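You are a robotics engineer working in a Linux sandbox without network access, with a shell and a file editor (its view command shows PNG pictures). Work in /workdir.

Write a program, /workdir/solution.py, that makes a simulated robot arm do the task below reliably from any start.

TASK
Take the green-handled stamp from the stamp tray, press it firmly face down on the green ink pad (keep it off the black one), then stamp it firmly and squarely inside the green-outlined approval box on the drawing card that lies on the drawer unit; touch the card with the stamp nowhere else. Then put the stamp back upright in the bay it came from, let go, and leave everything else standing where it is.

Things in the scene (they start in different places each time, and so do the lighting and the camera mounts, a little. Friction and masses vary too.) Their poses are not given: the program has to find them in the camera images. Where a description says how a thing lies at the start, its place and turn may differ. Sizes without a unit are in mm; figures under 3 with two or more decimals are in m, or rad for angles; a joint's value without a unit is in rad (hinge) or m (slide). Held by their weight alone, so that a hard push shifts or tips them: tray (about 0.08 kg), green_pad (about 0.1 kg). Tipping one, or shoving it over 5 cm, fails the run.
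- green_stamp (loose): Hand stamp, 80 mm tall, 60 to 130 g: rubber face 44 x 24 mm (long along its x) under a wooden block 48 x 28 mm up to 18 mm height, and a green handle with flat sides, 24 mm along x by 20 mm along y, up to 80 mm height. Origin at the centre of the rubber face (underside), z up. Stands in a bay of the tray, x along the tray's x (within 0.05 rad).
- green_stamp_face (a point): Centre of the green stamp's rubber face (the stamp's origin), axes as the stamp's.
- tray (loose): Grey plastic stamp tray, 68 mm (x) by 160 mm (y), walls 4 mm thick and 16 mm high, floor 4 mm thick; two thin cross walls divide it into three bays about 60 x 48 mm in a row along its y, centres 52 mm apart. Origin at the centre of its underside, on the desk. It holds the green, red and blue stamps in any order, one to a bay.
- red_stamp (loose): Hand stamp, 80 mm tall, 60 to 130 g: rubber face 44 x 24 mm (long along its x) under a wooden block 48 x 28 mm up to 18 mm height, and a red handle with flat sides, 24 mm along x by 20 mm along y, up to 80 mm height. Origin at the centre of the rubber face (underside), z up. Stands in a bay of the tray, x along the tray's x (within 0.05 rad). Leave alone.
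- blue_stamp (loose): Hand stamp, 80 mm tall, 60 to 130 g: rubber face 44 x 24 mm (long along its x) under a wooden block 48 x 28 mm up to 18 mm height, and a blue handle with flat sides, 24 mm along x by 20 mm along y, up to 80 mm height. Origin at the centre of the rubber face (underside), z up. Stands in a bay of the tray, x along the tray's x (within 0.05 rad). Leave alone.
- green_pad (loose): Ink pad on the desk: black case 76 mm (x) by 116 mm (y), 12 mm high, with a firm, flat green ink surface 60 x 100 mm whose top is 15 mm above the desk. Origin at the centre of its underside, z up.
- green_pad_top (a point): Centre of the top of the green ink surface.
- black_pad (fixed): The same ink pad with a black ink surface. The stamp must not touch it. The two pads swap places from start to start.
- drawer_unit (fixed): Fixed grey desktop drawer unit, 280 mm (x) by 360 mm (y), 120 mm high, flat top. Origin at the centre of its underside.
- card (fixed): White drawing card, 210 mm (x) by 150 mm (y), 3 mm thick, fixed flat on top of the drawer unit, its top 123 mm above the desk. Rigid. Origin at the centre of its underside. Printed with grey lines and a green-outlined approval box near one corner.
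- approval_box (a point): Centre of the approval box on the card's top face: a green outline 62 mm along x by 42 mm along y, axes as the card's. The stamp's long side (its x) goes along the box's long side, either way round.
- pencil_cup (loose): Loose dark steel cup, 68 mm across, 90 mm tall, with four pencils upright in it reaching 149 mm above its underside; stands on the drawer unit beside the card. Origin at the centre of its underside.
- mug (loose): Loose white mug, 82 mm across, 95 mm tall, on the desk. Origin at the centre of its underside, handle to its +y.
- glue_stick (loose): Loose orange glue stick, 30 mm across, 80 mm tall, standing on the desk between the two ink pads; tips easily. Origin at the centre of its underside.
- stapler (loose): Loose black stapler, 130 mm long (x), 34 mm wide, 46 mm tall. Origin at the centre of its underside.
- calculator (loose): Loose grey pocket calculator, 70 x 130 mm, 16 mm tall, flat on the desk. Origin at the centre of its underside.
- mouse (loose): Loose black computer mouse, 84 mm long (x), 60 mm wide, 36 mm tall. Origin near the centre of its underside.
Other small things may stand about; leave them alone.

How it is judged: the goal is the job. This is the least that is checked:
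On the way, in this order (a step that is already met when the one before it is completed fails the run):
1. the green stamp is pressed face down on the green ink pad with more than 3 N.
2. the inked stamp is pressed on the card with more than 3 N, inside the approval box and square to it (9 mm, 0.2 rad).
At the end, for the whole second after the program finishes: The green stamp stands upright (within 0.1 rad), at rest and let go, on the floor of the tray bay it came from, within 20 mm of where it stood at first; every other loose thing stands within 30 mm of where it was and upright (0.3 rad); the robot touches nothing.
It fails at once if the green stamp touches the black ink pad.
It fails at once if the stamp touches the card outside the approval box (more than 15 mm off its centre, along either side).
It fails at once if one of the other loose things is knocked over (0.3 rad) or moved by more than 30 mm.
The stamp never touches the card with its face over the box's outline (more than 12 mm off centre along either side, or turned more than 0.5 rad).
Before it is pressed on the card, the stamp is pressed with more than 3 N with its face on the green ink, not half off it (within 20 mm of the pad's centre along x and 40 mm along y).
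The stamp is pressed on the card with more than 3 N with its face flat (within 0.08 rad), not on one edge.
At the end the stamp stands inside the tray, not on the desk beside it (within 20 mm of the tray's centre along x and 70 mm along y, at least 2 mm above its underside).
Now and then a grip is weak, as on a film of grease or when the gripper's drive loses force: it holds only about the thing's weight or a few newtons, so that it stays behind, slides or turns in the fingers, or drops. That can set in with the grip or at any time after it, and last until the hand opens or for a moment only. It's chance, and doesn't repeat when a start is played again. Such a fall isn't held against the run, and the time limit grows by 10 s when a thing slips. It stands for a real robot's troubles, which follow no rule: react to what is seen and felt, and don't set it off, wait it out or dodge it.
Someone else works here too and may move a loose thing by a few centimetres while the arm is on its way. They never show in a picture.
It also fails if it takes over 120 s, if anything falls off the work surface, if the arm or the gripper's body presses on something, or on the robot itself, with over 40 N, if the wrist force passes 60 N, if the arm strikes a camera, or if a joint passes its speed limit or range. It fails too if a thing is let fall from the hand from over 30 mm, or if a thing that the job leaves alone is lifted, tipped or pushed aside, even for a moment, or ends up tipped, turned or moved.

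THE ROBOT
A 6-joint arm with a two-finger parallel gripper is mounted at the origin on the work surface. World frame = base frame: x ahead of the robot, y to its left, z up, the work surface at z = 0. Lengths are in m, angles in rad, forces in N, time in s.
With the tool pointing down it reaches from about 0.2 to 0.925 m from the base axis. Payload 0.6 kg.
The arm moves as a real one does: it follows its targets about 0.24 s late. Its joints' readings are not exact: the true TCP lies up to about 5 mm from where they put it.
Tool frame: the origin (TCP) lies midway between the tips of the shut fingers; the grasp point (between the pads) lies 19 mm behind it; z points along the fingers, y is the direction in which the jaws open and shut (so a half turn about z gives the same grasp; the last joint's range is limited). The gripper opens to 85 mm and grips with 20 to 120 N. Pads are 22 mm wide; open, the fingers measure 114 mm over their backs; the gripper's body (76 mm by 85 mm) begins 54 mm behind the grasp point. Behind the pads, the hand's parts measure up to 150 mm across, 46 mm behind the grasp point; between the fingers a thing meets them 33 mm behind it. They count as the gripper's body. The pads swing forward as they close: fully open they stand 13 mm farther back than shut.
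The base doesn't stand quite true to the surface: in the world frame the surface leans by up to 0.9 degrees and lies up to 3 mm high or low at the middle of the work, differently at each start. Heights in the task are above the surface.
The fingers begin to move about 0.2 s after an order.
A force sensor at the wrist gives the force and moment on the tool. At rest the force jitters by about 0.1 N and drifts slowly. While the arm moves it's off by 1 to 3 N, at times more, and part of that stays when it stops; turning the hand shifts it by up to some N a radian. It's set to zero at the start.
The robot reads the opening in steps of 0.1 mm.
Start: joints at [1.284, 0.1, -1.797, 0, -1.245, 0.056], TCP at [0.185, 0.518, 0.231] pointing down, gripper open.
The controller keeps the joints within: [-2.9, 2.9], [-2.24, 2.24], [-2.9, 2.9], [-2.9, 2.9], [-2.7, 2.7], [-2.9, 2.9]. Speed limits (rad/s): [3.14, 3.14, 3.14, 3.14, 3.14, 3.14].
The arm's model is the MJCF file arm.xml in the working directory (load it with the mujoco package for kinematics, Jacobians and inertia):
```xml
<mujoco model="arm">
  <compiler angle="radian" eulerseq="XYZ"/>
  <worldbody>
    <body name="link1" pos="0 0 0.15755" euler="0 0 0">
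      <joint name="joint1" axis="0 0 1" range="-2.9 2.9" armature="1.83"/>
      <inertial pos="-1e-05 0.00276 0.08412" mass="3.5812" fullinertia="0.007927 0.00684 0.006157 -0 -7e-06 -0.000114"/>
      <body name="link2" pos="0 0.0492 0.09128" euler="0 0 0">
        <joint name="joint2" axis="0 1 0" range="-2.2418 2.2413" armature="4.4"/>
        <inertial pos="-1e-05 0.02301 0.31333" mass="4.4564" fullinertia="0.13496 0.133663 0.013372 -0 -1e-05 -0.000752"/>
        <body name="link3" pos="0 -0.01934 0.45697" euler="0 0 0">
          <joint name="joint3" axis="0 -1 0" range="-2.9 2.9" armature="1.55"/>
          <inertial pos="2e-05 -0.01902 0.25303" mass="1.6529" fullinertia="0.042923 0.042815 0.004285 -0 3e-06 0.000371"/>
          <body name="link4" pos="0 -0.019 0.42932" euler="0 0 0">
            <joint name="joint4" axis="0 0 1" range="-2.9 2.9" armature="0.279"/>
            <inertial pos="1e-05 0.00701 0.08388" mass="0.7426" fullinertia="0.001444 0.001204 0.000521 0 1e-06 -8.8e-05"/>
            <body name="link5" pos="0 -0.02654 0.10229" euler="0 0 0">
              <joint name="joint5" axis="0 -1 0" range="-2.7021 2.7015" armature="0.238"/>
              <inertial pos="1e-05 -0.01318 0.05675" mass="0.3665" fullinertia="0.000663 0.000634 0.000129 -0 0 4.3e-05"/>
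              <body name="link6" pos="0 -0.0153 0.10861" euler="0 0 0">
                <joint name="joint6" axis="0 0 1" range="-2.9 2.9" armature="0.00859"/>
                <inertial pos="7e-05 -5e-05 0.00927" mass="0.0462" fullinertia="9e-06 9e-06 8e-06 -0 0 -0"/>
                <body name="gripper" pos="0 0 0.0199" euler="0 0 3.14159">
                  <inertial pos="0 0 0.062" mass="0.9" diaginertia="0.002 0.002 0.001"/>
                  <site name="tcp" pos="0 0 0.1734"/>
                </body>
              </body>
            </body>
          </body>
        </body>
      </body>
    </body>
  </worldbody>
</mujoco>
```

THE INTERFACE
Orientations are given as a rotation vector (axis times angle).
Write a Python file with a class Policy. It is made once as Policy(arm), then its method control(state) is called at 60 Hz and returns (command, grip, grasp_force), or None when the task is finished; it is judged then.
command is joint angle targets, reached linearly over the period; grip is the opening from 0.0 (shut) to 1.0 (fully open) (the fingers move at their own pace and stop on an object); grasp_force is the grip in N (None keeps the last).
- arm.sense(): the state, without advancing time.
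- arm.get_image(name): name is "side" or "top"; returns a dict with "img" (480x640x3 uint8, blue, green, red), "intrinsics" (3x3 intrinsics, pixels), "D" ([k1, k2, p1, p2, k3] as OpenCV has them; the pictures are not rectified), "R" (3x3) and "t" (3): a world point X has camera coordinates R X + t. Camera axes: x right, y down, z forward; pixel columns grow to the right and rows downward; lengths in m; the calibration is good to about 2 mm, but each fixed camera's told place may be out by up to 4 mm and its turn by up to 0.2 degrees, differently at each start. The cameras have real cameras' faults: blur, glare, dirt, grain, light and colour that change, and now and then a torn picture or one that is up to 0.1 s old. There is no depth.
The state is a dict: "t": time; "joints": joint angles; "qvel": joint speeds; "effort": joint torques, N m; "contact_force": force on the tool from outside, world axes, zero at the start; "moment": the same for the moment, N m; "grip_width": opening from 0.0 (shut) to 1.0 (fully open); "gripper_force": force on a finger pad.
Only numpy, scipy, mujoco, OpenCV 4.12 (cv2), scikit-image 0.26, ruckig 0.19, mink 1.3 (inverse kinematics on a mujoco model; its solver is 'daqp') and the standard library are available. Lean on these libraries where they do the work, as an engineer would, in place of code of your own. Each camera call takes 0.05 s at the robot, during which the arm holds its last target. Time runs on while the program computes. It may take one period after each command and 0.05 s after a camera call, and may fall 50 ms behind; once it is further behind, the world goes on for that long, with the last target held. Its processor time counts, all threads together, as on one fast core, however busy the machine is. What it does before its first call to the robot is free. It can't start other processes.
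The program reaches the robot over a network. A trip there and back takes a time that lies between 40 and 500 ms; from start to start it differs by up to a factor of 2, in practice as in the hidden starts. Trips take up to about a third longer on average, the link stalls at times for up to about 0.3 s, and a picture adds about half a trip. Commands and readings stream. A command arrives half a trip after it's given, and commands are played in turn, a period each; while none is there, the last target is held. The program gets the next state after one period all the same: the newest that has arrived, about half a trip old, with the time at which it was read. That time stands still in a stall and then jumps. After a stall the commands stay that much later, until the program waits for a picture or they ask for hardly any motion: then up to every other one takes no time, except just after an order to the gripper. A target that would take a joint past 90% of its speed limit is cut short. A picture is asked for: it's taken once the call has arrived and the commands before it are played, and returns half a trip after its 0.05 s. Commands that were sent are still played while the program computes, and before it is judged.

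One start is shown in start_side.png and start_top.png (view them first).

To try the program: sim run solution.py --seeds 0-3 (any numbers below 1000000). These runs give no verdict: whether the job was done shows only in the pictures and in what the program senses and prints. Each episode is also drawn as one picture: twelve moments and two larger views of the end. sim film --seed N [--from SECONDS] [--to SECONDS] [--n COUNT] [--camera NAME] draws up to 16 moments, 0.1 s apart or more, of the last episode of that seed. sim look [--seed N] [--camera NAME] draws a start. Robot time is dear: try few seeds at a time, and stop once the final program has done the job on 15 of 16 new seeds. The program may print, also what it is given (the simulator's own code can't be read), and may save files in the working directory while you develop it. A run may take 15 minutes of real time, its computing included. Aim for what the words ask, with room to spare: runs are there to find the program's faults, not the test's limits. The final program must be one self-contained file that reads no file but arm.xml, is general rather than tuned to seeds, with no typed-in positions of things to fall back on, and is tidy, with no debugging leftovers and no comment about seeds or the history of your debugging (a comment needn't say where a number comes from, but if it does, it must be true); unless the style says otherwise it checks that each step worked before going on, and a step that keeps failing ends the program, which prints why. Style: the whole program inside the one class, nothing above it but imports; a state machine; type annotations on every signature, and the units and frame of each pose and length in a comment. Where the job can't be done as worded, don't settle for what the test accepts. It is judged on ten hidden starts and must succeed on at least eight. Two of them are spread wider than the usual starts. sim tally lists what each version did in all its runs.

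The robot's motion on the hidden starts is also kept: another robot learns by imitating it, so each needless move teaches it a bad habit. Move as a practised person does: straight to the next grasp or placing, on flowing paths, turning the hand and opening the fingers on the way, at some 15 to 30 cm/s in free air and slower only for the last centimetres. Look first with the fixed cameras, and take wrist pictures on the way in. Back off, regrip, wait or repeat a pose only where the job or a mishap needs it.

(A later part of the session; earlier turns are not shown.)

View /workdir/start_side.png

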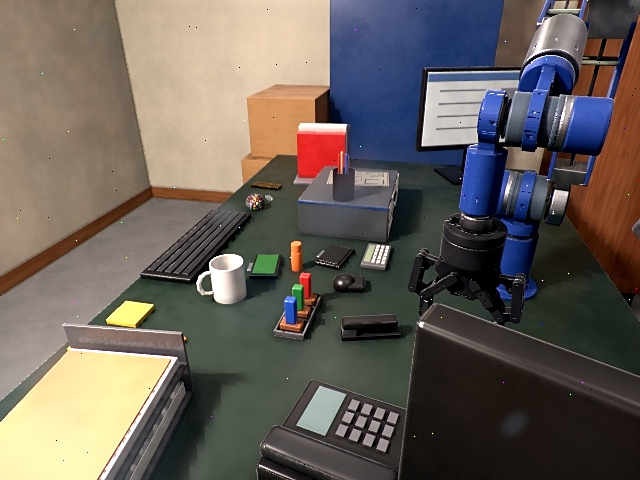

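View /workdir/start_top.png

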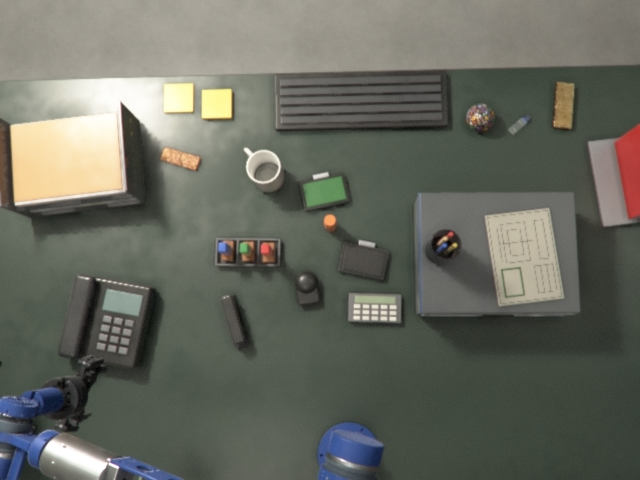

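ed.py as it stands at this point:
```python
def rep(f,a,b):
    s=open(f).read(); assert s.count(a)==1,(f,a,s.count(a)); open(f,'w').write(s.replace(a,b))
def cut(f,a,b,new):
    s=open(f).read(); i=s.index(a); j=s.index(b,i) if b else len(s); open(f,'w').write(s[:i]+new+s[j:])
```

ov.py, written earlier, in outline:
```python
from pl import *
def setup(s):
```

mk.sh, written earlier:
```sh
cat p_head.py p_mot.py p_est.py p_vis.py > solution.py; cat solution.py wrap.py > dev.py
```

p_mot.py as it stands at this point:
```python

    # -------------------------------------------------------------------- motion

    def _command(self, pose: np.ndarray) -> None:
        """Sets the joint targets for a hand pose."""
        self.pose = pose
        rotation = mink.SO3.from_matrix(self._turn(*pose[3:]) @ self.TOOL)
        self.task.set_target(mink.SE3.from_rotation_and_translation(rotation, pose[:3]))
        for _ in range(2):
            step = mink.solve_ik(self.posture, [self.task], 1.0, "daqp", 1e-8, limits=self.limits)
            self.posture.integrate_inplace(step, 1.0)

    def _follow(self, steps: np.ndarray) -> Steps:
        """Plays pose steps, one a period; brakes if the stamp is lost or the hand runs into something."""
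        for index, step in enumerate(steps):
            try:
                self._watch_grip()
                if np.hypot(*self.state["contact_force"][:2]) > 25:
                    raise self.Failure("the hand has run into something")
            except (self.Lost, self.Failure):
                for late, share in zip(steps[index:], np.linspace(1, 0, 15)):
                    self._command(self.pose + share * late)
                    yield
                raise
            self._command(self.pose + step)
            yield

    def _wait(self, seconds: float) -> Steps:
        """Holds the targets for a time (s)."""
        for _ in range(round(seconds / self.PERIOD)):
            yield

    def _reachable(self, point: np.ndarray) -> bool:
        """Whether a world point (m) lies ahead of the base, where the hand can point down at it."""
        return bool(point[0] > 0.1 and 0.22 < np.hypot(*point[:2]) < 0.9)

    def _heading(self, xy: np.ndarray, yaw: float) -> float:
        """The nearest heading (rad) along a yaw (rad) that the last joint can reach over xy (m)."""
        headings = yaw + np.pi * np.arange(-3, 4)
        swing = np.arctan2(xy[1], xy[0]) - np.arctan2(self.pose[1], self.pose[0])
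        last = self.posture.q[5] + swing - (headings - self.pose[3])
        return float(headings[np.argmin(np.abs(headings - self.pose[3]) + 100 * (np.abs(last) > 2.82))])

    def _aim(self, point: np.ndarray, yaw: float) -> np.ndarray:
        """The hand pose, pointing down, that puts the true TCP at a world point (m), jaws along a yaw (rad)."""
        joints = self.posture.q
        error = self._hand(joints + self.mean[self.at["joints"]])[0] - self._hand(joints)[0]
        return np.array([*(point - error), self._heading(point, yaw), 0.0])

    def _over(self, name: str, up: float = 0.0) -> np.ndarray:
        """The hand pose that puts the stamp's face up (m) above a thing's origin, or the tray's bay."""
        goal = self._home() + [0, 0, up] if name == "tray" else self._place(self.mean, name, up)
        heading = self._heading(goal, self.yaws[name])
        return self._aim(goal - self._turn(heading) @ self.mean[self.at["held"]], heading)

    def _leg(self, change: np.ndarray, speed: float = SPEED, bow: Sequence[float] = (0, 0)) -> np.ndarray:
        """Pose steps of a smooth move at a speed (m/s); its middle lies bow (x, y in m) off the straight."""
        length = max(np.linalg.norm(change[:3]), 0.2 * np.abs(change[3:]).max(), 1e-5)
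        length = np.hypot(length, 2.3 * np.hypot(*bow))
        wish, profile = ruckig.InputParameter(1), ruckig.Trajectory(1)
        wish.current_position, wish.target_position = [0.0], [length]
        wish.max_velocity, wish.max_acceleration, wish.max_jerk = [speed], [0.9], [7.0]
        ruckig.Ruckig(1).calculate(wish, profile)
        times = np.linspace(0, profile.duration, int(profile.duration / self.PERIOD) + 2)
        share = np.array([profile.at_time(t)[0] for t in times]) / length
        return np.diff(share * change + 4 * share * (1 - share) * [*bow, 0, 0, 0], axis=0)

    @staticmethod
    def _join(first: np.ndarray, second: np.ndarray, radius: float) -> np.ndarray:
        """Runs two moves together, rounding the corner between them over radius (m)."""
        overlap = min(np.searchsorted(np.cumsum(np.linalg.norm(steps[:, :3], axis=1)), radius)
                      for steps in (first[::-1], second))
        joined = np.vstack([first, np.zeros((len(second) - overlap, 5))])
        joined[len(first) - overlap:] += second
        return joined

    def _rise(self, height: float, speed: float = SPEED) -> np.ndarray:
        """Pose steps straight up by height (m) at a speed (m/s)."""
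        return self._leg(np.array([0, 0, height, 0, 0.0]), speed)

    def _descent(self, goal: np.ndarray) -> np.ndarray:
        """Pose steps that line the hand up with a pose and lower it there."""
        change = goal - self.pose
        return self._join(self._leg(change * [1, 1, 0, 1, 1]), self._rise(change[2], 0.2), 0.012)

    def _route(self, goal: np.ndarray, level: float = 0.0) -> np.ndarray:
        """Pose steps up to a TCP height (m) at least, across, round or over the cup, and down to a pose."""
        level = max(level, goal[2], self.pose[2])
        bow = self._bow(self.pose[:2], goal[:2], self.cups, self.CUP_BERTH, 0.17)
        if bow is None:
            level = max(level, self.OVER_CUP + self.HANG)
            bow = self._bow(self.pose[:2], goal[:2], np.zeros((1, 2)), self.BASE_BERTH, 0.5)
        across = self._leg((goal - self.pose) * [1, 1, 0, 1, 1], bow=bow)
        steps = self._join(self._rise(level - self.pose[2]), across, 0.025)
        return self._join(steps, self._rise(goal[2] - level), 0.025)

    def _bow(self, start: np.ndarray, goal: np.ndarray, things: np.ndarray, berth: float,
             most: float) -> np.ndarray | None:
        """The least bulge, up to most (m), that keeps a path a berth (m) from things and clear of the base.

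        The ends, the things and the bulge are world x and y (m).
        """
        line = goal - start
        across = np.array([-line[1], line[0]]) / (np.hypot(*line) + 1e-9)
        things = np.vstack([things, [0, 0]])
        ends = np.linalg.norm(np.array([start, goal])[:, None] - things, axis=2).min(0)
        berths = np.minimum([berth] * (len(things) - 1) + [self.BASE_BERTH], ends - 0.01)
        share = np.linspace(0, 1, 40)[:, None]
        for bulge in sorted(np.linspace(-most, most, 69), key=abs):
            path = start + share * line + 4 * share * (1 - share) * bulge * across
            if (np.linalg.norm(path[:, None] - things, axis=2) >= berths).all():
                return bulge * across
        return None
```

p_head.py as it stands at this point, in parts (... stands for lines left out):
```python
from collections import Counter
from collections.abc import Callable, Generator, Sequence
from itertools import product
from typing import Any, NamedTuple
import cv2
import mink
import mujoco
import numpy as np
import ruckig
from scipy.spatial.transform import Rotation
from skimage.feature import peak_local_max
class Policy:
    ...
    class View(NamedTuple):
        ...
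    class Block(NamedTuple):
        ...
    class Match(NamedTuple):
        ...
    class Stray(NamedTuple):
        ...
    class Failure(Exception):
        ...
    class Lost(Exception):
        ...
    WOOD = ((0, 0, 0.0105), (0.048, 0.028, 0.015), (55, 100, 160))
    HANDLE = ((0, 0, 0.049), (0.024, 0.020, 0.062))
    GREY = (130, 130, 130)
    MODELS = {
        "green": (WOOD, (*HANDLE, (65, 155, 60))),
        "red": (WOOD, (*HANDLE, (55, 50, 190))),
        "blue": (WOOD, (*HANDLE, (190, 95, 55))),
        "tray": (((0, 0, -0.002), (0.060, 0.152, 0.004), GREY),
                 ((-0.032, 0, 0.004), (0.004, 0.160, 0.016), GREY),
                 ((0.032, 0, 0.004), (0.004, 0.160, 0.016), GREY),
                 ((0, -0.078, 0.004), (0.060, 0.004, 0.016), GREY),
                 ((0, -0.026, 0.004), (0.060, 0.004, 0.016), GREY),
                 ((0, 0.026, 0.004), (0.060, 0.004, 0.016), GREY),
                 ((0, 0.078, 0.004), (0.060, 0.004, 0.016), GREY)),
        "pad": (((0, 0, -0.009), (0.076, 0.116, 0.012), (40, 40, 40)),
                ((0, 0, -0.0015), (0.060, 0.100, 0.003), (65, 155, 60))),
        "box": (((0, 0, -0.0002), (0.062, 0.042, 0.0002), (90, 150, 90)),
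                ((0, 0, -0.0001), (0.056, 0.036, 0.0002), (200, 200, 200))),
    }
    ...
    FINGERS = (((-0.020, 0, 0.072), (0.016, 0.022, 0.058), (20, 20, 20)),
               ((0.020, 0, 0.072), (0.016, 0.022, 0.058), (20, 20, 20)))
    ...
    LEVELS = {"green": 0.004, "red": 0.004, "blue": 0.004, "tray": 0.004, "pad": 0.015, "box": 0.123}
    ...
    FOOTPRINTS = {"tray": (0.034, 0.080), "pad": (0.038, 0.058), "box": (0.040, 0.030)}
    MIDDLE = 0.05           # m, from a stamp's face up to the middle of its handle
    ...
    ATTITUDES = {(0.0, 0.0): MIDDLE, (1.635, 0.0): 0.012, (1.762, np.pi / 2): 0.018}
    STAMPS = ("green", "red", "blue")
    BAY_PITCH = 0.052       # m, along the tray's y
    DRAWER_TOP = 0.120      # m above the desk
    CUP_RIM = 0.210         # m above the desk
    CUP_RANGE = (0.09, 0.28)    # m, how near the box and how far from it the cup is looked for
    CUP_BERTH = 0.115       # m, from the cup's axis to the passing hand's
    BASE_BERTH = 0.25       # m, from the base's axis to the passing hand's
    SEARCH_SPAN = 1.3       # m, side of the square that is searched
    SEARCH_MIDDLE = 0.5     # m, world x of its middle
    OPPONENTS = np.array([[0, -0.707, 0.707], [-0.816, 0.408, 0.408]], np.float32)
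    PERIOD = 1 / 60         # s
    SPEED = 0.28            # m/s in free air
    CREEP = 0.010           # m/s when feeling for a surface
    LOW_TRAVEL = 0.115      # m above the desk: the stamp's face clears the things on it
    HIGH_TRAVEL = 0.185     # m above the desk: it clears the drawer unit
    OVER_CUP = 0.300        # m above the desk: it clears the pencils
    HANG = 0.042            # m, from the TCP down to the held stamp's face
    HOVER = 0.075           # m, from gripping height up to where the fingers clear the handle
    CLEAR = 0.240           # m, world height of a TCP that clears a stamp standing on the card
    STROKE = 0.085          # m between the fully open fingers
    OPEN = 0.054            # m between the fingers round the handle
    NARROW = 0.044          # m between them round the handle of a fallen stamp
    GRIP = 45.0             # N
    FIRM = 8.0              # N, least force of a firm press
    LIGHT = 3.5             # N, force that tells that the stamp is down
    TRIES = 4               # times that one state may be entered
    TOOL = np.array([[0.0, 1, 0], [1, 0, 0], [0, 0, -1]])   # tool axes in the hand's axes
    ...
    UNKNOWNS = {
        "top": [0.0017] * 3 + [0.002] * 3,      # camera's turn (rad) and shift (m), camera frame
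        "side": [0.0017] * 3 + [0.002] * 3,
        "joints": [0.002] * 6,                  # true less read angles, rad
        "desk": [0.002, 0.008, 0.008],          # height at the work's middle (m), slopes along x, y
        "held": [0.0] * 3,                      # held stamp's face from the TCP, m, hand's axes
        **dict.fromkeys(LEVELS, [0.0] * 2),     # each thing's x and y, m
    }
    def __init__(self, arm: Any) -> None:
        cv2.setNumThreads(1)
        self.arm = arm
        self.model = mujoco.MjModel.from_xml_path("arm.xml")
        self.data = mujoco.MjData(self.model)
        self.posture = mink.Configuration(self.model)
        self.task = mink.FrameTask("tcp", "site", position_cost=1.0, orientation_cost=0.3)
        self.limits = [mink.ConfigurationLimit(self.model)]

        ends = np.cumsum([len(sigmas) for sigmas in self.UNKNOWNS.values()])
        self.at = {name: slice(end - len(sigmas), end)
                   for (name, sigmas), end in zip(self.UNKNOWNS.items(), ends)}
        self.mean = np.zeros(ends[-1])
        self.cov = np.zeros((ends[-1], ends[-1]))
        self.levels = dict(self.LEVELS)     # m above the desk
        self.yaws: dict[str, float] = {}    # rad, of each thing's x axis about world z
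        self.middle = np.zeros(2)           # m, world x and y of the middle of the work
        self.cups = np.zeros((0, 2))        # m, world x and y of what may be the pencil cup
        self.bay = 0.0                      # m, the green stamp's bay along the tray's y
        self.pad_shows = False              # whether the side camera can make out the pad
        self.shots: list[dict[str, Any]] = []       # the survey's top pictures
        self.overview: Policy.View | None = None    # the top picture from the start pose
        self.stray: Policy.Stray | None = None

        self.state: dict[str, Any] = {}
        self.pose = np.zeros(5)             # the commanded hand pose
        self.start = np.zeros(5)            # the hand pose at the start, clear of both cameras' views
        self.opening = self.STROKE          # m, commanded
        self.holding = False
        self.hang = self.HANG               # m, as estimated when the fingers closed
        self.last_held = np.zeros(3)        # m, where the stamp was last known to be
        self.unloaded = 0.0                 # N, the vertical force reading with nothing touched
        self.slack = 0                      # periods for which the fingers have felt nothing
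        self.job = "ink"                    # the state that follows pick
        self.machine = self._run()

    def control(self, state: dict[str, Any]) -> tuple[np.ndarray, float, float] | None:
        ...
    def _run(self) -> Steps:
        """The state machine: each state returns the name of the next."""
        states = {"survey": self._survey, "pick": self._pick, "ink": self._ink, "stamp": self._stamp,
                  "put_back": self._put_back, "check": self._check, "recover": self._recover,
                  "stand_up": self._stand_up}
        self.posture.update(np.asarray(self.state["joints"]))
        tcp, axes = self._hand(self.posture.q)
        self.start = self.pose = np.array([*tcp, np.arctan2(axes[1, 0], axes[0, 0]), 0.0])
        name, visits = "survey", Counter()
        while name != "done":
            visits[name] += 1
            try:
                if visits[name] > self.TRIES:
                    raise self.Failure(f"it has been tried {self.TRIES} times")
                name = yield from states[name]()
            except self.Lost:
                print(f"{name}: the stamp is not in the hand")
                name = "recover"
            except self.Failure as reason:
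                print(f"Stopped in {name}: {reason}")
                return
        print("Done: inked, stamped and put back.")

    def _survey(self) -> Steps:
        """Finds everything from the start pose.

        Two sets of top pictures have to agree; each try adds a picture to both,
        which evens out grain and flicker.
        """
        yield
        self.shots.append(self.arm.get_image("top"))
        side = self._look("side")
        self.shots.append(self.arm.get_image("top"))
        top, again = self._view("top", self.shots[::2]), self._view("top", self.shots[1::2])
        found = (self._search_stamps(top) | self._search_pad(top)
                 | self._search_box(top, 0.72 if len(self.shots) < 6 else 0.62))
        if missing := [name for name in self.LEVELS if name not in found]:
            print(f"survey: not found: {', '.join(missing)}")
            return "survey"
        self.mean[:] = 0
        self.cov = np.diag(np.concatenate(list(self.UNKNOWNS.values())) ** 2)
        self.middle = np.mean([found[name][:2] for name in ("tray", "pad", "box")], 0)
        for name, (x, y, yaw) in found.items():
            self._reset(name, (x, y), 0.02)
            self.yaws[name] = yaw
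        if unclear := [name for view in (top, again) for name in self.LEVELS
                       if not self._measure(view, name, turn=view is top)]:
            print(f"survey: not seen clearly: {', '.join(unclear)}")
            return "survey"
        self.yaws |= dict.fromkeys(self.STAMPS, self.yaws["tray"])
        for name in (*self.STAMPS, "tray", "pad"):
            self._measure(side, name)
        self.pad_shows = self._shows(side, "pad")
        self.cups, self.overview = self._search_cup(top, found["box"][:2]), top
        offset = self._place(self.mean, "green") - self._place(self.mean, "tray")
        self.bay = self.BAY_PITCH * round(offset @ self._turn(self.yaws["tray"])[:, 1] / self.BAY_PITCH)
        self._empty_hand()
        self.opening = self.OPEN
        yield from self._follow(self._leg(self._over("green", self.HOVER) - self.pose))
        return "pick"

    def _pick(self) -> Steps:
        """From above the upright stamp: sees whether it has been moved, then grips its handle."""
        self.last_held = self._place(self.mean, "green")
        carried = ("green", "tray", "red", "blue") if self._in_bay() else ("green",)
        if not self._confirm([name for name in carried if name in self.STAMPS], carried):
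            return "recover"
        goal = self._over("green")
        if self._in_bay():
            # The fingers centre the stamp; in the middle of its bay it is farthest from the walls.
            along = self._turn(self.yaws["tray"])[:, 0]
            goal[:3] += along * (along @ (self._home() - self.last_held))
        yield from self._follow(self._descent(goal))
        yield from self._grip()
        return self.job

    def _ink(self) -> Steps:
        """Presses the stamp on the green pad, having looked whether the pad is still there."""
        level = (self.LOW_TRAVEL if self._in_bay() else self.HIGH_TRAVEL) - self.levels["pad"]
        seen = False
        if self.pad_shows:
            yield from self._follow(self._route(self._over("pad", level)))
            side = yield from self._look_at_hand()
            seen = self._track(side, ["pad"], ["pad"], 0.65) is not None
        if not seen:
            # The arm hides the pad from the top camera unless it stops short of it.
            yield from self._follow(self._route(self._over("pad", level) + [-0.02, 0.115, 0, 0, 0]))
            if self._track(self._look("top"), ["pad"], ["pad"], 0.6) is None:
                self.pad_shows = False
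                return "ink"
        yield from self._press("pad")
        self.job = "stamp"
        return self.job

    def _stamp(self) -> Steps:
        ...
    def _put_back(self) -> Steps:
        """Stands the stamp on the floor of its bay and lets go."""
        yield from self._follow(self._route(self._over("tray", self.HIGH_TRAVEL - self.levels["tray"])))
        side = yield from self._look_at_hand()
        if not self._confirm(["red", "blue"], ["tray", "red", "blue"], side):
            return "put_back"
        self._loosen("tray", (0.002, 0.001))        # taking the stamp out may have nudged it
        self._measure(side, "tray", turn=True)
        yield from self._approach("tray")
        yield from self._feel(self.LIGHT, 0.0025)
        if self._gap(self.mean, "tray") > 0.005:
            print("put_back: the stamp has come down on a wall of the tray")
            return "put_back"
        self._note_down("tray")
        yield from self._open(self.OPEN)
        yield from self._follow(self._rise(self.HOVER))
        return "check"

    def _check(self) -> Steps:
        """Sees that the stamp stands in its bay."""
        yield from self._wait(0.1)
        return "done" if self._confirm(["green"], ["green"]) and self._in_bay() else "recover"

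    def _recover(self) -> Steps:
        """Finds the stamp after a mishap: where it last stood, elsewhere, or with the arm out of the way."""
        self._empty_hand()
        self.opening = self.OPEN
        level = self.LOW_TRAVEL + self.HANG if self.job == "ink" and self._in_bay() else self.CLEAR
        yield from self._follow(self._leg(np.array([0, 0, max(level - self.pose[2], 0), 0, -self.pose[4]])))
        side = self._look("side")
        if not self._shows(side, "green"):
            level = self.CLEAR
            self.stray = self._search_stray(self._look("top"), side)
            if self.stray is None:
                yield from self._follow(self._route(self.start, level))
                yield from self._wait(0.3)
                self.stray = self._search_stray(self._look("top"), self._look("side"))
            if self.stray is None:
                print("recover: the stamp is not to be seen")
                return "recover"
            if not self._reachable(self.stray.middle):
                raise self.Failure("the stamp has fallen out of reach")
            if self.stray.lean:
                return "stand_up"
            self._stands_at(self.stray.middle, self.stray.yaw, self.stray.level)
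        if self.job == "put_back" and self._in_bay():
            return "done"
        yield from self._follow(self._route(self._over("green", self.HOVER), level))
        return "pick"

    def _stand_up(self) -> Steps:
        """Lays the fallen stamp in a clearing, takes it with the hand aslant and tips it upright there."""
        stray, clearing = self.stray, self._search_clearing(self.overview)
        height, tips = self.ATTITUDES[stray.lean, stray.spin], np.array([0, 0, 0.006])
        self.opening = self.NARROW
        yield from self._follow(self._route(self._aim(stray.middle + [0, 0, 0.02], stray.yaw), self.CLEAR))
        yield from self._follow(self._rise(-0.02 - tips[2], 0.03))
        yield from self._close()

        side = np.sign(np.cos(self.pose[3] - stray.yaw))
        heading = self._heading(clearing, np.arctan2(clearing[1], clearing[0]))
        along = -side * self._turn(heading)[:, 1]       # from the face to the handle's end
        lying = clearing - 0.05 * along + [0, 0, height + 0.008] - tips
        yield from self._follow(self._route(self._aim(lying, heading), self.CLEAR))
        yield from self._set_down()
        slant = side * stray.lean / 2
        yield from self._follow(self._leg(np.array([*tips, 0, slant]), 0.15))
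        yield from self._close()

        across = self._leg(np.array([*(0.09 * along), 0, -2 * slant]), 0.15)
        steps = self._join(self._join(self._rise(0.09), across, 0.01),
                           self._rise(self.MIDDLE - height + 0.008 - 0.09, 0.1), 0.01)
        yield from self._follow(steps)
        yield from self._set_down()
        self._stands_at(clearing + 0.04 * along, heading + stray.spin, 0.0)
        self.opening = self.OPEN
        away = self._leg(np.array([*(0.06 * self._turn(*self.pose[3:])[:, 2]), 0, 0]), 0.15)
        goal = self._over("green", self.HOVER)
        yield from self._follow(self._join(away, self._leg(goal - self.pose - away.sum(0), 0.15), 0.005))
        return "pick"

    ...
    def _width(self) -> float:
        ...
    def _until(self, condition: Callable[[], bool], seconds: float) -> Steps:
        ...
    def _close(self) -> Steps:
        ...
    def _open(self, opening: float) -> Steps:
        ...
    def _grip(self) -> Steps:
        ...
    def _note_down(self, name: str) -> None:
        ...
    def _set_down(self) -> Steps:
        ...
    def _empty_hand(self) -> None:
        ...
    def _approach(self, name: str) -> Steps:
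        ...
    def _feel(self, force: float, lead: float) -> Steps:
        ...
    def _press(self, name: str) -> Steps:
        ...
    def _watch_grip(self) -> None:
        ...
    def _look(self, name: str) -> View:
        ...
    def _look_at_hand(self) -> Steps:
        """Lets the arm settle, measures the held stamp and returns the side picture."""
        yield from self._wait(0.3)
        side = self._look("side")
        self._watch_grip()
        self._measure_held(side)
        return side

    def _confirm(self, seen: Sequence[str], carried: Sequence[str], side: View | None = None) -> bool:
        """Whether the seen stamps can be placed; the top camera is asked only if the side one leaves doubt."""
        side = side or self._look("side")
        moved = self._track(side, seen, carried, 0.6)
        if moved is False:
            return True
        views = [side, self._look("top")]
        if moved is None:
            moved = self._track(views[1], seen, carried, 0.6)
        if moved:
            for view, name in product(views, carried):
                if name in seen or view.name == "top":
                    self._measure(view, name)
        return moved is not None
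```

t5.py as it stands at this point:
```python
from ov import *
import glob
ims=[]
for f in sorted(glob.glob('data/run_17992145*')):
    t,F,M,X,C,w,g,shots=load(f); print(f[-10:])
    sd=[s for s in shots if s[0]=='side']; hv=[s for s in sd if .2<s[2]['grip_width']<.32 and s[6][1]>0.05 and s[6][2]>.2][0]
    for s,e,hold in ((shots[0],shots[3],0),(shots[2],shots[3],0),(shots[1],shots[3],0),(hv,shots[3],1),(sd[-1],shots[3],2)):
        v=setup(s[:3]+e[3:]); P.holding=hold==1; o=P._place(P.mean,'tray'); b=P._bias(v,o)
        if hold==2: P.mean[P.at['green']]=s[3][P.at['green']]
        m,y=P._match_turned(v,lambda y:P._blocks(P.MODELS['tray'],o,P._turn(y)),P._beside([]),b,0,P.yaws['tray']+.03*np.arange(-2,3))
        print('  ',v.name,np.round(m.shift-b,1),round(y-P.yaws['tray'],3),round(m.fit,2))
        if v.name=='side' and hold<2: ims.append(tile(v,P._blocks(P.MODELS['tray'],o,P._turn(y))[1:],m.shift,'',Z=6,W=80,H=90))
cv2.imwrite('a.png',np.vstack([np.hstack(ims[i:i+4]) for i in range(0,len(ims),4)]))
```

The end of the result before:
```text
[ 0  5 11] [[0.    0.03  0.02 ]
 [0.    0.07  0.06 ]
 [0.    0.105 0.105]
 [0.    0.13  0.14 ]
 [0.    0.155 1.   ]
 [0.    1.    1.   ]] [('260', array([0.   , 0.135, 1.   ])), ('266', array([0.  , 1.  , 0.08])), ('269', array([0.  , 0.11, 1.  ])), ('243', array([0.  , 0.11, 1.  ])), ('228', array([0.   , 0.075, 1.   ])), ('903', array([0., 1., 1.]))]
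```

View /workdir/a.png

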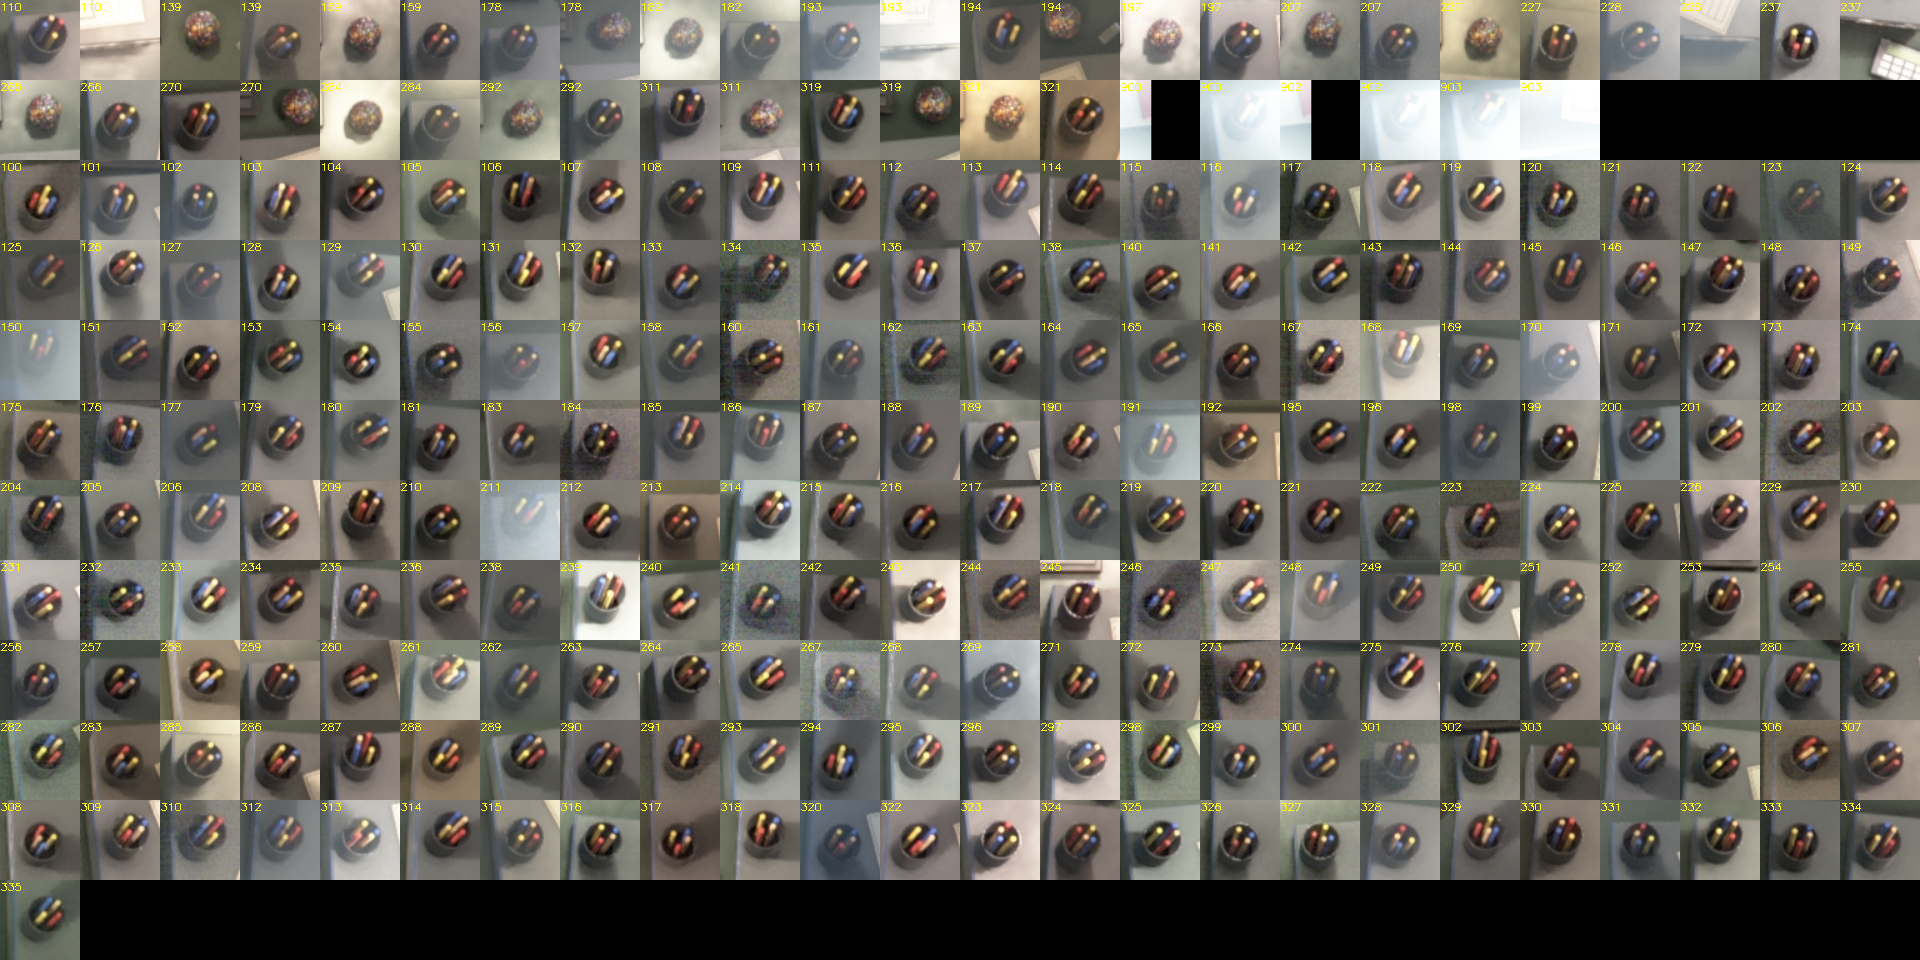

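```bash
cd /workdir; python - <<'E'
from ed import *
cut('p_mot.py','    def _heading(','    def _aim','''    def _turnable(self, point: np.ndarray, heading: float) -> bool:
        """Whether the last joint can give the hand a heading (rad) over a world point (m)."""
        swing = np.arctan2(point[1], point[0]) - np.arctan2(self.pose[1], self.pose[0])
        return bool(abs(self.posture.q[5] + swing - (heading - self.pose[3])) < 2.82)

    def _heading(self, point: np.ndarray, yaw: float, later: Sequence[str] = ()) -> float:
        """The nearest heading (rad) along a yaw (rad) that can be had over a world point (m).

        If it can, it also spares the hand a half turn on its way to the later things.
        """
        def cost(heading: float) -> float:
            flips = sum(not self._turnable(self._place(self.mean, name),
                                           self.yaws[name] + np.pi * round((heading - self.yaws[name]) / np.pi))
                        for name in later)
            return abs(heading - self.pose[3]) + 10 * flips + 100 * (not self._turnable(point, heading))

        return min(yaw + np.pi * np.arange(-3, 4), key=cost)

''')
cut('p_mot.py','    def _aim(','    def _leg','''    def _aim(self, point: np.ndarray, heading: float) -> np.ndarray:
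        """The hand pose, pointing down, that puts the true TCP at a world point (m) with a heading (rad)."""
        joints = self.posture.q
        error = self._hand(joints + self.mean[self.at["joints"]])[0] - self._hand(joints)[0]
        return np.array([*(point - error), heading, 0.0])

    def _over(self, name: str, up: float = 0.0, later: Sequence[str] = ()) -> np.ndarray:
        """The hand pose that puts the stamp's face up (m) above a thing's origin, or the tray's bay."""
        goal = self._home() + [0, 0, up] if name == "tray" else self._place(self.mean, name, up)
        heading = self._heading(goal, self.yaws[name], later)
        return self._aim(goal - self._turn(heading) @ self.mean[self.at["held"]], heading)

''')
rep('p_mot.py','''        across = self._leg((goal''','''        if bow is None:
            raise self.Failure("there is no way round the base")
        across = self._leg((goal''')
rep('p_head.py','self._leg(self._over("green", self.HOVER) - self.pose)','self._leg(self._over("green", self.HOVER, self.STOPS) - self.pose)')
rep('p_head.py','self._route(self._over("green", self.HOVER), level)','self._route(self._over("green", self.HOVER, self.STOPS), level)')
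rep('p_head.py','goal = self._over("green", self.HOVER)','goal = self._over("green", self.HOVER, self.STOPS)')
rep('p_head.py','''    BAY_PITCH''','''    STOPS = ("pad", "box", "tray")      # where the held stamp is taken
    BAY_PITCH''')
rep('p_head.py','''        yield from self._follow(self._route(self._aim(stray.middle + [0, 0, 0.02], stray.yaw), self.CLEAR))
''','''        above = self._aim(stray.middle + [0, 0, 0.02], self._heading(stray.middle, stray.yaw))
        yield from self._follow(self._route(above, self.CLEAR))
''')
rep('p_head.py','''        if not self._confirm([name for name in carried if name in self.STAMPS], carried):
''','''        seen = [name for name in carried if name in self.STAMPS]
        if not (yield from self._make_sure(self._look("side"), seen, carried)):
''')
rep('p_head.py','''        if not self._confirm(["red", "blue"], ["tray", "red", "blue"], side):
            return "put_back"
''','''        if not (yield from self._make_sure(side, ["red", "blue"], ["tray", "red", "blue"])):
            print("put_back: the tray is not to be seen")
            return "put_back"
''')
rep('p_head.py','''        return "done" if self._confirm(["green"], ["green"]) and self._in_bay() else "recover"''','''        stands = self._confirm(self._look("side"), ["green"], ["green"])
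        return "done" if stands and self._in_bay() else "recover"''')
rep('p_head.py','''            if self._track(self._look("top"), ["pad"], ["pad"], 0.6) is None:
                self.pad_shows = False
''','''            if not (yield from self._make_sure(self._look("top"), ["pad"], ["pad"])):
                print("ink: the green pad is not to be seen")
''')
cut('p_head.py','    def _confirm(',None,'''    def _confirm(self, view: View, seen: Sequence[str], carried: Sequence[str]) -> bool:
        """Whether the seen things can be placed; a top picture is added only if this one leaves doubt."""
        moved = self._track(view, seen, carried, 0.6)
        vague = np.diag(self.cov)[self.at[seen[0]]].max() > 0.004 ** 2
        if moved is False and not vague:
            return True
        views = [view] if view.name == "top" else [view, self._look("top")]
        if moved is None and view.name != "top":
            moved = self._track(views[1], seen, carried, 0.6)
        if moved is None:
            return False
        for each, name in product(views, carried):
            self._measure(each, name)
        return True

    def _make_sure(self, view: View, seen: Sequence[str], carried: Sequence[str]) -> Steps:
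        """Like _confirm, but takes the arm out of the top camera's way and back if nothing else helps."""
        if self._confirm(view, seen, carried):
            return True
        back = self.pose
        yield from self._withdraw()
        found = self._confirm(self._look("top"), seen, carried)
        yield from self._follow(self._route(back, self.CLEAR))
        return found

    def _withdraw(self) -> Steps:
        """Goes to the start pose, from where the arm hides nothing."""
        heading = self._heading(self.start, self.pose[3])
        yield from self._follow(self._route(np.array([*self.start[:3], heading, 0]), self.CLEAR))
        yield from self._wait(0.3)
''')
rep('p_head.py','''            self.stray = self._search_stray(self._look("top"), side)
            if self.stray is None:
                yield from self._follow(self._route(self.start, level))
                yield from self._wait(0.3)
                self.stray = self._search_stray(self._look("top"), self._look("side"))
''','''            self.stray = self._search_stray(top := self._look("top"), side)
            if self.stray is None:
                yield from self._withdraw()
                self.stray = self._search_stray(top := self._look("top"), side := self._look("side"))
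''')
rep('p_head.py','''            self._stands_at(self.stray.middle, self.stray.yaw, self.stray.level)
''','''            self._stands_at(self.stray.middle, self.stray.yaw, self.stray.level)
            for view in (top, side):
                self._measure(view, "green")
''')
rep('p_head.py','"tray") > 0.005','"tray") > 0.0055')
rep('p_head.py','''        heading = self._heading(self.start, self.pose[3])
        yield from self._follow(self._route(np.array([*self.start[:3], heading, 0]), self.CLEAR))
''','''        swing = np.arctan2(self.start[1], self.start[0]) - np.arctan2(self.pose[1], self.pose[0])
        yield from self._follow(self._route(np.array([*self.start, self.pose[3] + swing, 0]), self.CLEAR))
''')
rep('p_head.py','self.start = np.zeros(5)            # the hand pose at the start, clear of both cameras\' views','self.start = np.zeros(3)            # m, the TCP at the start')
rep('p_head.py','''        tcp, axes = self._hand(self.posture.q)
        self.start = self.pose = np.array([*tcp,''','''        self.start, axes = self._hand(self.posture.q)
        self.pose = np.array([*self.start,''')
rep('p_head.py','Goes to the start pose, from where the arm hides nothing.','Swings back to where it started, from where the arm hides nothing.')
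E
sh mk.sh
cat > t9.py <<'E'
# offline: pretend the tray / pad was believed elsewhere, see whether _confirm brings the estimate back
from ov import *
import glob,io,contextlib
rng=np.random.default_rng(0)
for f in sorted(glob.glob('data/run_17992145*'))+sorted(glob.glob('data/run_17992148*'))[:2]:
    t,F,M,X,C,w,g,shots=load(f); sd=[s for s in shots if s[0]=='side']
    hv=[s for s in sd if .2<s[2]['grip_width']<.32 and s[6][1]>0.05 and s[6][2]>.2][:1]
    for s,seen,car in [(shots[3],['green','red','blue'],['green','tray','red','blue'])]+[(h,['red','blue'],['tray','red','blue']) for h in hv]:
        E=[]
        for k in range(4):
            v=setup(s); P.levels=dict(P.LEVELS); P.holding=len(seen)==2; P.bay=s[9]; h0=P._home(); y0=P.yaws['tray']; c=P.mean[P.at['tray']].copy()
            a=rng.uniform(-.2,.2); d=rng.normal(size=2); d*=rng.uniform(.01,.04)/np.hypot(*d)
            for n in car: P.mean[P.at[n]]=c+d+P._turn(a)[:2,:2]@(P.mean[P.at[n]]-c); P.yaws[n]+=a
            with contextlib.redirect_stdout(io.StringIO()): r=P._track(v,seen,car,.6)
            E.append((r,*np.round((P._home()-h0)[:2]*1000).tolist(),round(float(P.yaws['tray']-y0),2)))
        print(f[-10:],len(seen),E)
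E
OMP_NUM_THREADS=1 python t9.py
```

```text
449340.pkl 3 [(True, -0.0, -1.0, -0.01), (True, 1.0, -3.0, 0.01), (True, -0.0, 0.0, -0.02), (True, -1.0, 1.0, -0.04)]
449340.pkl 2 [(True, -1.0, -0.0, -0.01), (True, -2.0, 0.0, 0.01), (True, -1.0, -1.0, -0.04), (True, -2.0, 0.0, -0.02)]
083032.pkl 3 [(True, -0.0, -1.0, 0.01), (True, 0.0, -3.0, -0.0), (True, -0.0, -1.0, 0.01), (True, 0.0, -3.0, -0.01)]
083032.pkl 2 [(True, -1.0, 1.0, 0.01), (True, 0.0, 1.0, 0.0), (True, 0.0, 1.0, -0.0), (True, 2.0, -2.0, -0.02)]
807979.pkl 3 [(True, 2.0, -4.0, 0.01), (True, -1.0, -1.0, -0.04), (True, 2.0, -4.0, 0.01), (True, 1.0, -0.0, 0.02)]
807979.pkl 2 [(True, -1.0, 2.0, -0.01), (True, 3.0, 2.0, 0.05), (True, 2.0, 3.0, 0.04), (True, -1.0, 1.0, -0.01)]
270523.pkl 3 [(True, 1.0, -0.0, -0.01), (True, -1.0, -0.0, 0.02), (True, 2.0, -0.0, -0.03), (True, -0.0, -0.0, 0.01)]
270523.pkl 2 [(True, -3.0, 1.0, 0.03), (True, -5.0, 1.0, 0.05), (True, -5.0, 1.0, 0.05), (True, -1.0, 1.0, 0.01)]
038901.pkl 3 [(None, -14.0, -13.0, 0.02), (None, 41.0, -1.0, -0.03), (None, 18.0, -32.0, -0.05), (None, 16.0, 6.0, -0.14)]
038901.pkl 2 [(False, -9.0, -10.0, 0.13), (True, -1.0, 2.0, 0.02), (None, -40.0, -1.0, 0.08), (True, 4.0, 1.0, -0.05)]
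780695.pkl 3 [(True, -0.0, -1.0, -0.01), (True, 1.0, -2.0, 0.0), (True, 2.0, -2.0, 0.03), (True, 3.0, -3.0, 0.04)]
780695.pkl 2 [(True, -2.0, 1.0, -0.02), (True, -2.0, 1.0, -0.02), (True, -2.0, 1.0, -0.02), (True, -4.0, 0.0, -0.06)]
910007.pkl 3 [(True, 0.0, 1.0, -0.01), (True, 1.0, 1.0, -0.03), (True, 1.0, 1.0, -0.02), (True, 0.0, 0.0, 0.0)]
910007.pkl 2 [(True, -4.0, -1.0, 0.05), (True, -3.0, -0.0, 0.04), (True, 2.0, 1.0, -0.03), (True, 2.0, 1.0, -0.02)]
379542.pkl 3 [(True, -0.0, 0.0, 0.03), (True, -1.0, 1.0, -0.01), (True, -1.0, 2.0, 0.01), (True, -1.0, 2.0, -0.02)]
```

```bash
cd /workdir; cat > acc.py <<'E'
_W=Policy
class Policy(_W):
    def _put_back(s):
        yield from s._open(s.OPEN)
        yield from s._follow(s._rise(.075))
        yield from s._withdraw()
        v=s._view('top',[s.arm.get_image('top') for _ in range(2)])
        o=s._place(s.mean,'green'); b=s._bias(v,o)
        m,y=s._match_turned(v,lambda y:s._blocks(s.MODELS['green'],o,s._turn(y)),[],b,6,s.yaws['green']+.08*np.arange(-2,3))
        p=s._unproject(v,s._project(v,o)+m.shift-b,o[2])
        print('ACCURACY mm',np.round((p-s._place(s.mean,'box'))@s._turn(s.yaws['box'])*1000,1)[:2],'rad',round((y-s.yaws['box']+1.5708)%np.pi-1.5708,3),np.round(m[1:],2))
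        return 'done'
E
cat dev.py acc.py > dacc.py; sim run dacc.py --seeds 11-18 | grep -v -e 'upd _measure [a-z]* \(side\|top\).*True' -e drawn
```

```text
seed 11: ran (2.45 s)
  peaks (forces smoothed over 0.04 s; joint_speed as a share of its limit): {'wrist_N': 0.03, 'joint_speed': 0.0}
  printed:
    Traceback (most recent call last):
      File "/workdir/dacc.py", line 1143, in control
        try: r=super().control(st)
               ~~~~~~~~~~~~~~~^^^^
      File "/workdir/dacc.py", line 177, in control
        next(self.machine)
        ~~~~^^^^^^^^^^^^^^
      File "/workdir/dacc.py", line 198, in _run
        name = yield from states[name]()
               ^^^^^^^^^^^^^^^^^^^^^^^^^
      File "/workdir/dacc.py", line 217, in _survey
        top, again = self._view("top", self.shots[::2]), self._view("top", self.shots[1::2])
                     ~~~~~~~~~~^^^^^^^^^^^^^^^^^^^^^^^^
      File "/workdir/dacc.py", line 823, in _view
        image = sum(np.float32(shot["img"]) for shot in shots) / len(shots)
                ~~~^^^^^^^^^^^^^^^^^^^^^^^^^^^^^^^^^^^^^^^^^^^
      File "/workdir/dacc.py", line 823, in <genexpr>
        image = sum(np.float32(shot["img"]) for shot in shots) / len(shots)
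                               ~~~~^^^^^^^
    TypeError: tuple indices must be integers or slices, not str
    
    data/run_1799216120366141296.pkl
seed 12: ran (2.92 s)
  peaks (forces smoothed over 0.04 s; joint_speed as a share of its limit): {'wrist_N': 0.03, 'joint_speed': 0.0}
  printed:
    Traceback (most recent call last):
      File "/workdir/dacc.py", line 1143, in control
        try: r=super().control(st)
               ~~~~~~~~~~~~~~~^^^^
      File "/workdir/dacc.py", line 177, in control
        next(self.machine)
        ~~~~^^^^^^^^^^^^^^
      File "/workdir/dacc.py", line 198, in _run
        name = yield from states[name]()
               ^^^^^^^^^^^^^^^^^^^^^^^^^
      File "/workdir/dacc.py", line 217, in _survey
        top, again = self._view("top", self.shots[::2]), self._view("top", self.shots[1::2])
                     ~~~~~~~~~~^^^^^^^^^^^^^^^^^^^^^^^^
      File "/workdir/dacc.py", line 823, in _view
        image = sum(np.float32(shot["img"]) for shot in shots) / len(shots)
                ~~~^^^^^^^^^^^^^^^^^^^^^^^^^^^^^^^^^^^^^^^^^^^
      File "/workdir/dacc.py", line 823, in <genexpr>
        image = sum(np.float32(shot["img"]) for shot in shots) / len(shots)
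                               ~~~~^^^^^^^
    TypeError: tuple indices must be integers or slices, not str
    
    data/run_1799216120380117136.pkl
seed 13: ran (2.69 s)
  peaks (forces smoothed over 0.04 s; joint_speed as a share of its limit): {'wrist_N': 0.02, 'joint_speed': 0.0}
  printed:
    Traceback (most recent call last):
      File "/workdir/dacc.py", line 1143, in control
        try: r=super().control(st)
               ~~~~~~~~~~~~~~~^^^^
      File "/workdir/dacc.py", line 177, in control
        next(self.machine)
        ~~~~^^^^^^^^^^^^^^
      File "/workdir/dacc.py", line 198, in _run
        name = yield from states[name]()
               ^^^^^^^^^^^^^^^^^^^^^^^^^
      File "/workdir/dacc.py", line 217, in _survey
        top, again = self._view("top", self.shots[::2]), self._view("top", self.shots[1::2])
                     ~~~~~~~~~~^^^^^^^^^^^^^^^^^^^^^^^^
      File "/workdir/dacc.py", line 823, in _view
        image = sum(np.float32(shot["img"]) for shot in shots) / len(shots)
                ~~~^^^^^^^^^^^^^^^^^^^^^^^^^^^^^^^^^^^^^^^^^^^
      File "/workdir/dacc.py", line 823, in <genexpr>
        image = sum(np.float32(shot["img"]) for shot in shots) / len(shots)
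                               ~~~~^^^^^^^
    TypeError: tuple indices must be integers or slices, not str
    
    data/run_1799216120378065474.pkl
seed 14: ran (2.29 s)
  peaks (forces smoothed over 0.04 s; joint_speed as a share of its limit): {'wrist_N': 0.02, 'joint_speed': 0.0}
  printed:
    Traceback (most recent call last):
      File "/workdir/dacc.py", line 1143, in control
        try: r=super().control(st)
               ~~~~~~~~~~~~~~~^^^^
      File "/workdir/dacc.py", line 177, in control
        next(self.machine)
        ~~~~^^^^^^^^^^^^^^
      File "/workdir/dacc.py", line 198, in _run
        name = yield from states[name]()
               ^^^^^^^^^^^^^^^^^^^^^^^^^
      File "/workdir/dacc.py", line 217, in _survey
        top, again = self._view("top", self.shots[::2]), self._view("top", self.shots[1::2])
                     ~~~~~~~~~~^^^^^^^^^^^^^^^^^^^^^^^^
      File "/workdir/dacc.py", line 823, in _view
        image = sum(np.float32(shot["img"]) for shot in shots) / len(shots)
                ~~~^^^^^^^^^^^^^^^^^^^^^^^^^^^^^^^^^^^^^^^^^^^
      File "/workdir/dacc.py", line 823, in <genexpr>
        image = sum(np.float32(shot["img"]) for shot in shots) / len(shots)
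                               ~~~~^^^^^^^
    TypeError: tuple indices must be integers or slices, not str
    
    data/run_1799216120419745034.pkl
seed 15: ran (2.92 s)
  peaks (forces smoothed over 0.04 s; joint_speed as a share of its limit): {'wrist_N': 0.02, 'joint_speed': 0.0}
  printed:
    Traceback (most recent call last):
      File "/workdir/dacc.py", line 1143, in control
        try: r=super().control(st)
               ~~~~~~~~~~~~~~~^^^^
      File "/workdir/dacc.py", line 177, in control
        next(self.machine)
        ~~~~^^^^^^^^^^^^^^
      File "/workdir/dacc.py", line 198, in _run
        name = yield from states[name]()
               ^^^^^^^^^^^^^^^^^^^^^^^^^
      File "/workdir/dacc.py", line 217, in _survey
        top, again = self._view("top", self.shots[::2]), self._view("top", self.shots[1::2])
                     ~~~~~~~~~~^^^^^^^^^^^^^^^^^^^^^^^^
      File "/workdir/dacc.py", line 823, in _view
        image = sum(np.float32(shot["img"]) for shot in shots) / len(shots)
                ~~~^^^^^^^^^^^^^^^^^^^^^^^^^^^^^^^^^^^^^^^^^^^
      File "/workdir/dacc.py", line 823, in <genexpr>
        image = sum(np.float32(shot["img"]) for shot in shots) / len(shots)
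                               ~~~~^^^^^^^
    TypeError: tuple indices must be integers or slices, not str
    
    data/run_1799216124878652274.pkl
seed 16: ran (2.41 s)
  peaks (forces smoothed over 0.04 s; joint_speed as a share of its limit): {'wrist_N': 0.02, 'joint_speed': 0.0}
  printed:
    Traceback (most recent call last):
      File "/workdir/dacc.py", line 1143, in control
        try: r=super().control(st)
               ~~~~~~~~~~~~~~~^^^^
      File "/workdir/dacc.py", line 177, in control
        next(self.machine)
        ~~~~^^^^^^^^^^^^^^
      File "/workdir/dacc.py", line 198, in _run
        name = yield from states[name]()
               ^^^^^^^^^^^^^^^^^^^^^^^^^
      File "/workdir/dacc.py", line 217, in _survey
        top, again = self._view("top", self.shots[::2]), self._view("top", self.shots[1::2])
                     ~~~~~~~~~~^^^^^^^^^^^^^^^^^^^^^^^^
      File "/workdir/dacc.py", line 823, in _view
        image = sum(np.float32(shot["img"]) for shot in shots) / len(shots)
                ~~~^^^^^^^^^^^^^^^^^^^^^^^^^^^^^^^^^^^^^^^^^^^
      File "/workdir/dacc.py", line 823, in <genexpr>
        image = sum(np.float32(shot["img"]) for shot in shots) / len(shots)
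                               ~~~~^^^^^^^
    TypeError: tuple indices must be integers or slices, not str
    
    data/run_1799216124913610339.pkl
seed 17: ran (2.59 s)
  peaks (forces smoothed over 0.04 s; joint_speed as a share of its limit): {'wrist_N': 0.02, 'joint_speed': 0.0}
  printed:
    Traceback (most recent call last):
      File "/workdir/dacc.py", line 1143, in control
        try: r=super().control(st)
               ~~~~~~~~~~~~~~~^^^^
      File "/workdir/dacc.py", line 177, in control
        next(self.machine)
        ~~~~^^^^^^^^^^^^^^
      File "/workdir/dacc.py", line 198, in _run
        name = yield from states[name]()
               ^^^^^^^^^^^^^^^^^^^^^^^^^
      File "/workdir/dacc.py", line 217, in _survey
        top, again = self._view("top", self.shots[::2]), self._view("top", self.shots[1::2])
                     ~~~~~~~~~~^^^^^^^^^^^^^^^^^^^^^^^^
      File "/workdir/dacc.py", line 823, in _view
        image = sum(np.float32(shot["img"]) for shot in shots) / len(shots)
                ~~~^^^^^^^^^^^^^^^^^^^^^^^^^^^^^^^^^^^^^^^^^^^
      File "/workdir/dacc.py", line 823, in <genexpr>
        image = sum(np.float32(shot["img"]) for shot in shots) / len(shots)
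                               ~~~~^^^^^^^
    TypeError: tuple indices must be integers or slices, not str
    
    data/run_1799216124960423292.pkl
seed 18: ran (2.58 s)
  peaks (forces smoothed over 0.04 s; joint_speed as a share of its limit): {'wrist_N': 0.02, 'joint_speed': 0.0}
  printed:
    Traceback (most recent call last):
      File "/workdir/dacc.py", line 1143, in control
        try: r=super().control(st)
               ~~~~~~~~~~~~~~~^^^^
      File "/workdir/dacc.py", line 177, in control
        next(self.machine)
        ~~~~^^^^^^^^^^^^^^
      File "/workdir/dacc.py", line 198, in _run
        name = yield from states[name]()
               ^^^^^^^^^^^^^^^^^^^^^^^^^
      File "/workdir/dacc.py", line 217, in _survey
        top, again = self._view("top", self.shots[::2]), self._view("top", self.shots[1::2])
                     ~~~~~~~~~~^^^^^^^^^^^^^^^^^^^^^^^^
      File "/workdir/dacc.py", line 823, in _view
        image = sum(np.float32(shot["img"]) for shot in shots) / len(shots)
                ~~~^^^^^^^^^^^^^^^^^^^^^^^^^^^^^^^^^^^^^^^^^^^
      File "/workdir/dacc.py", line 823, in <genexpr>
        image = sum(np.float32(shot["img"]) for shot in shots) / len(shots)
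                               ~~~~^^^^^^^
    TypeError: tuple indices must be integers or slices, not str
    
    data/run_1799216125295374452.pkl
8 run
```

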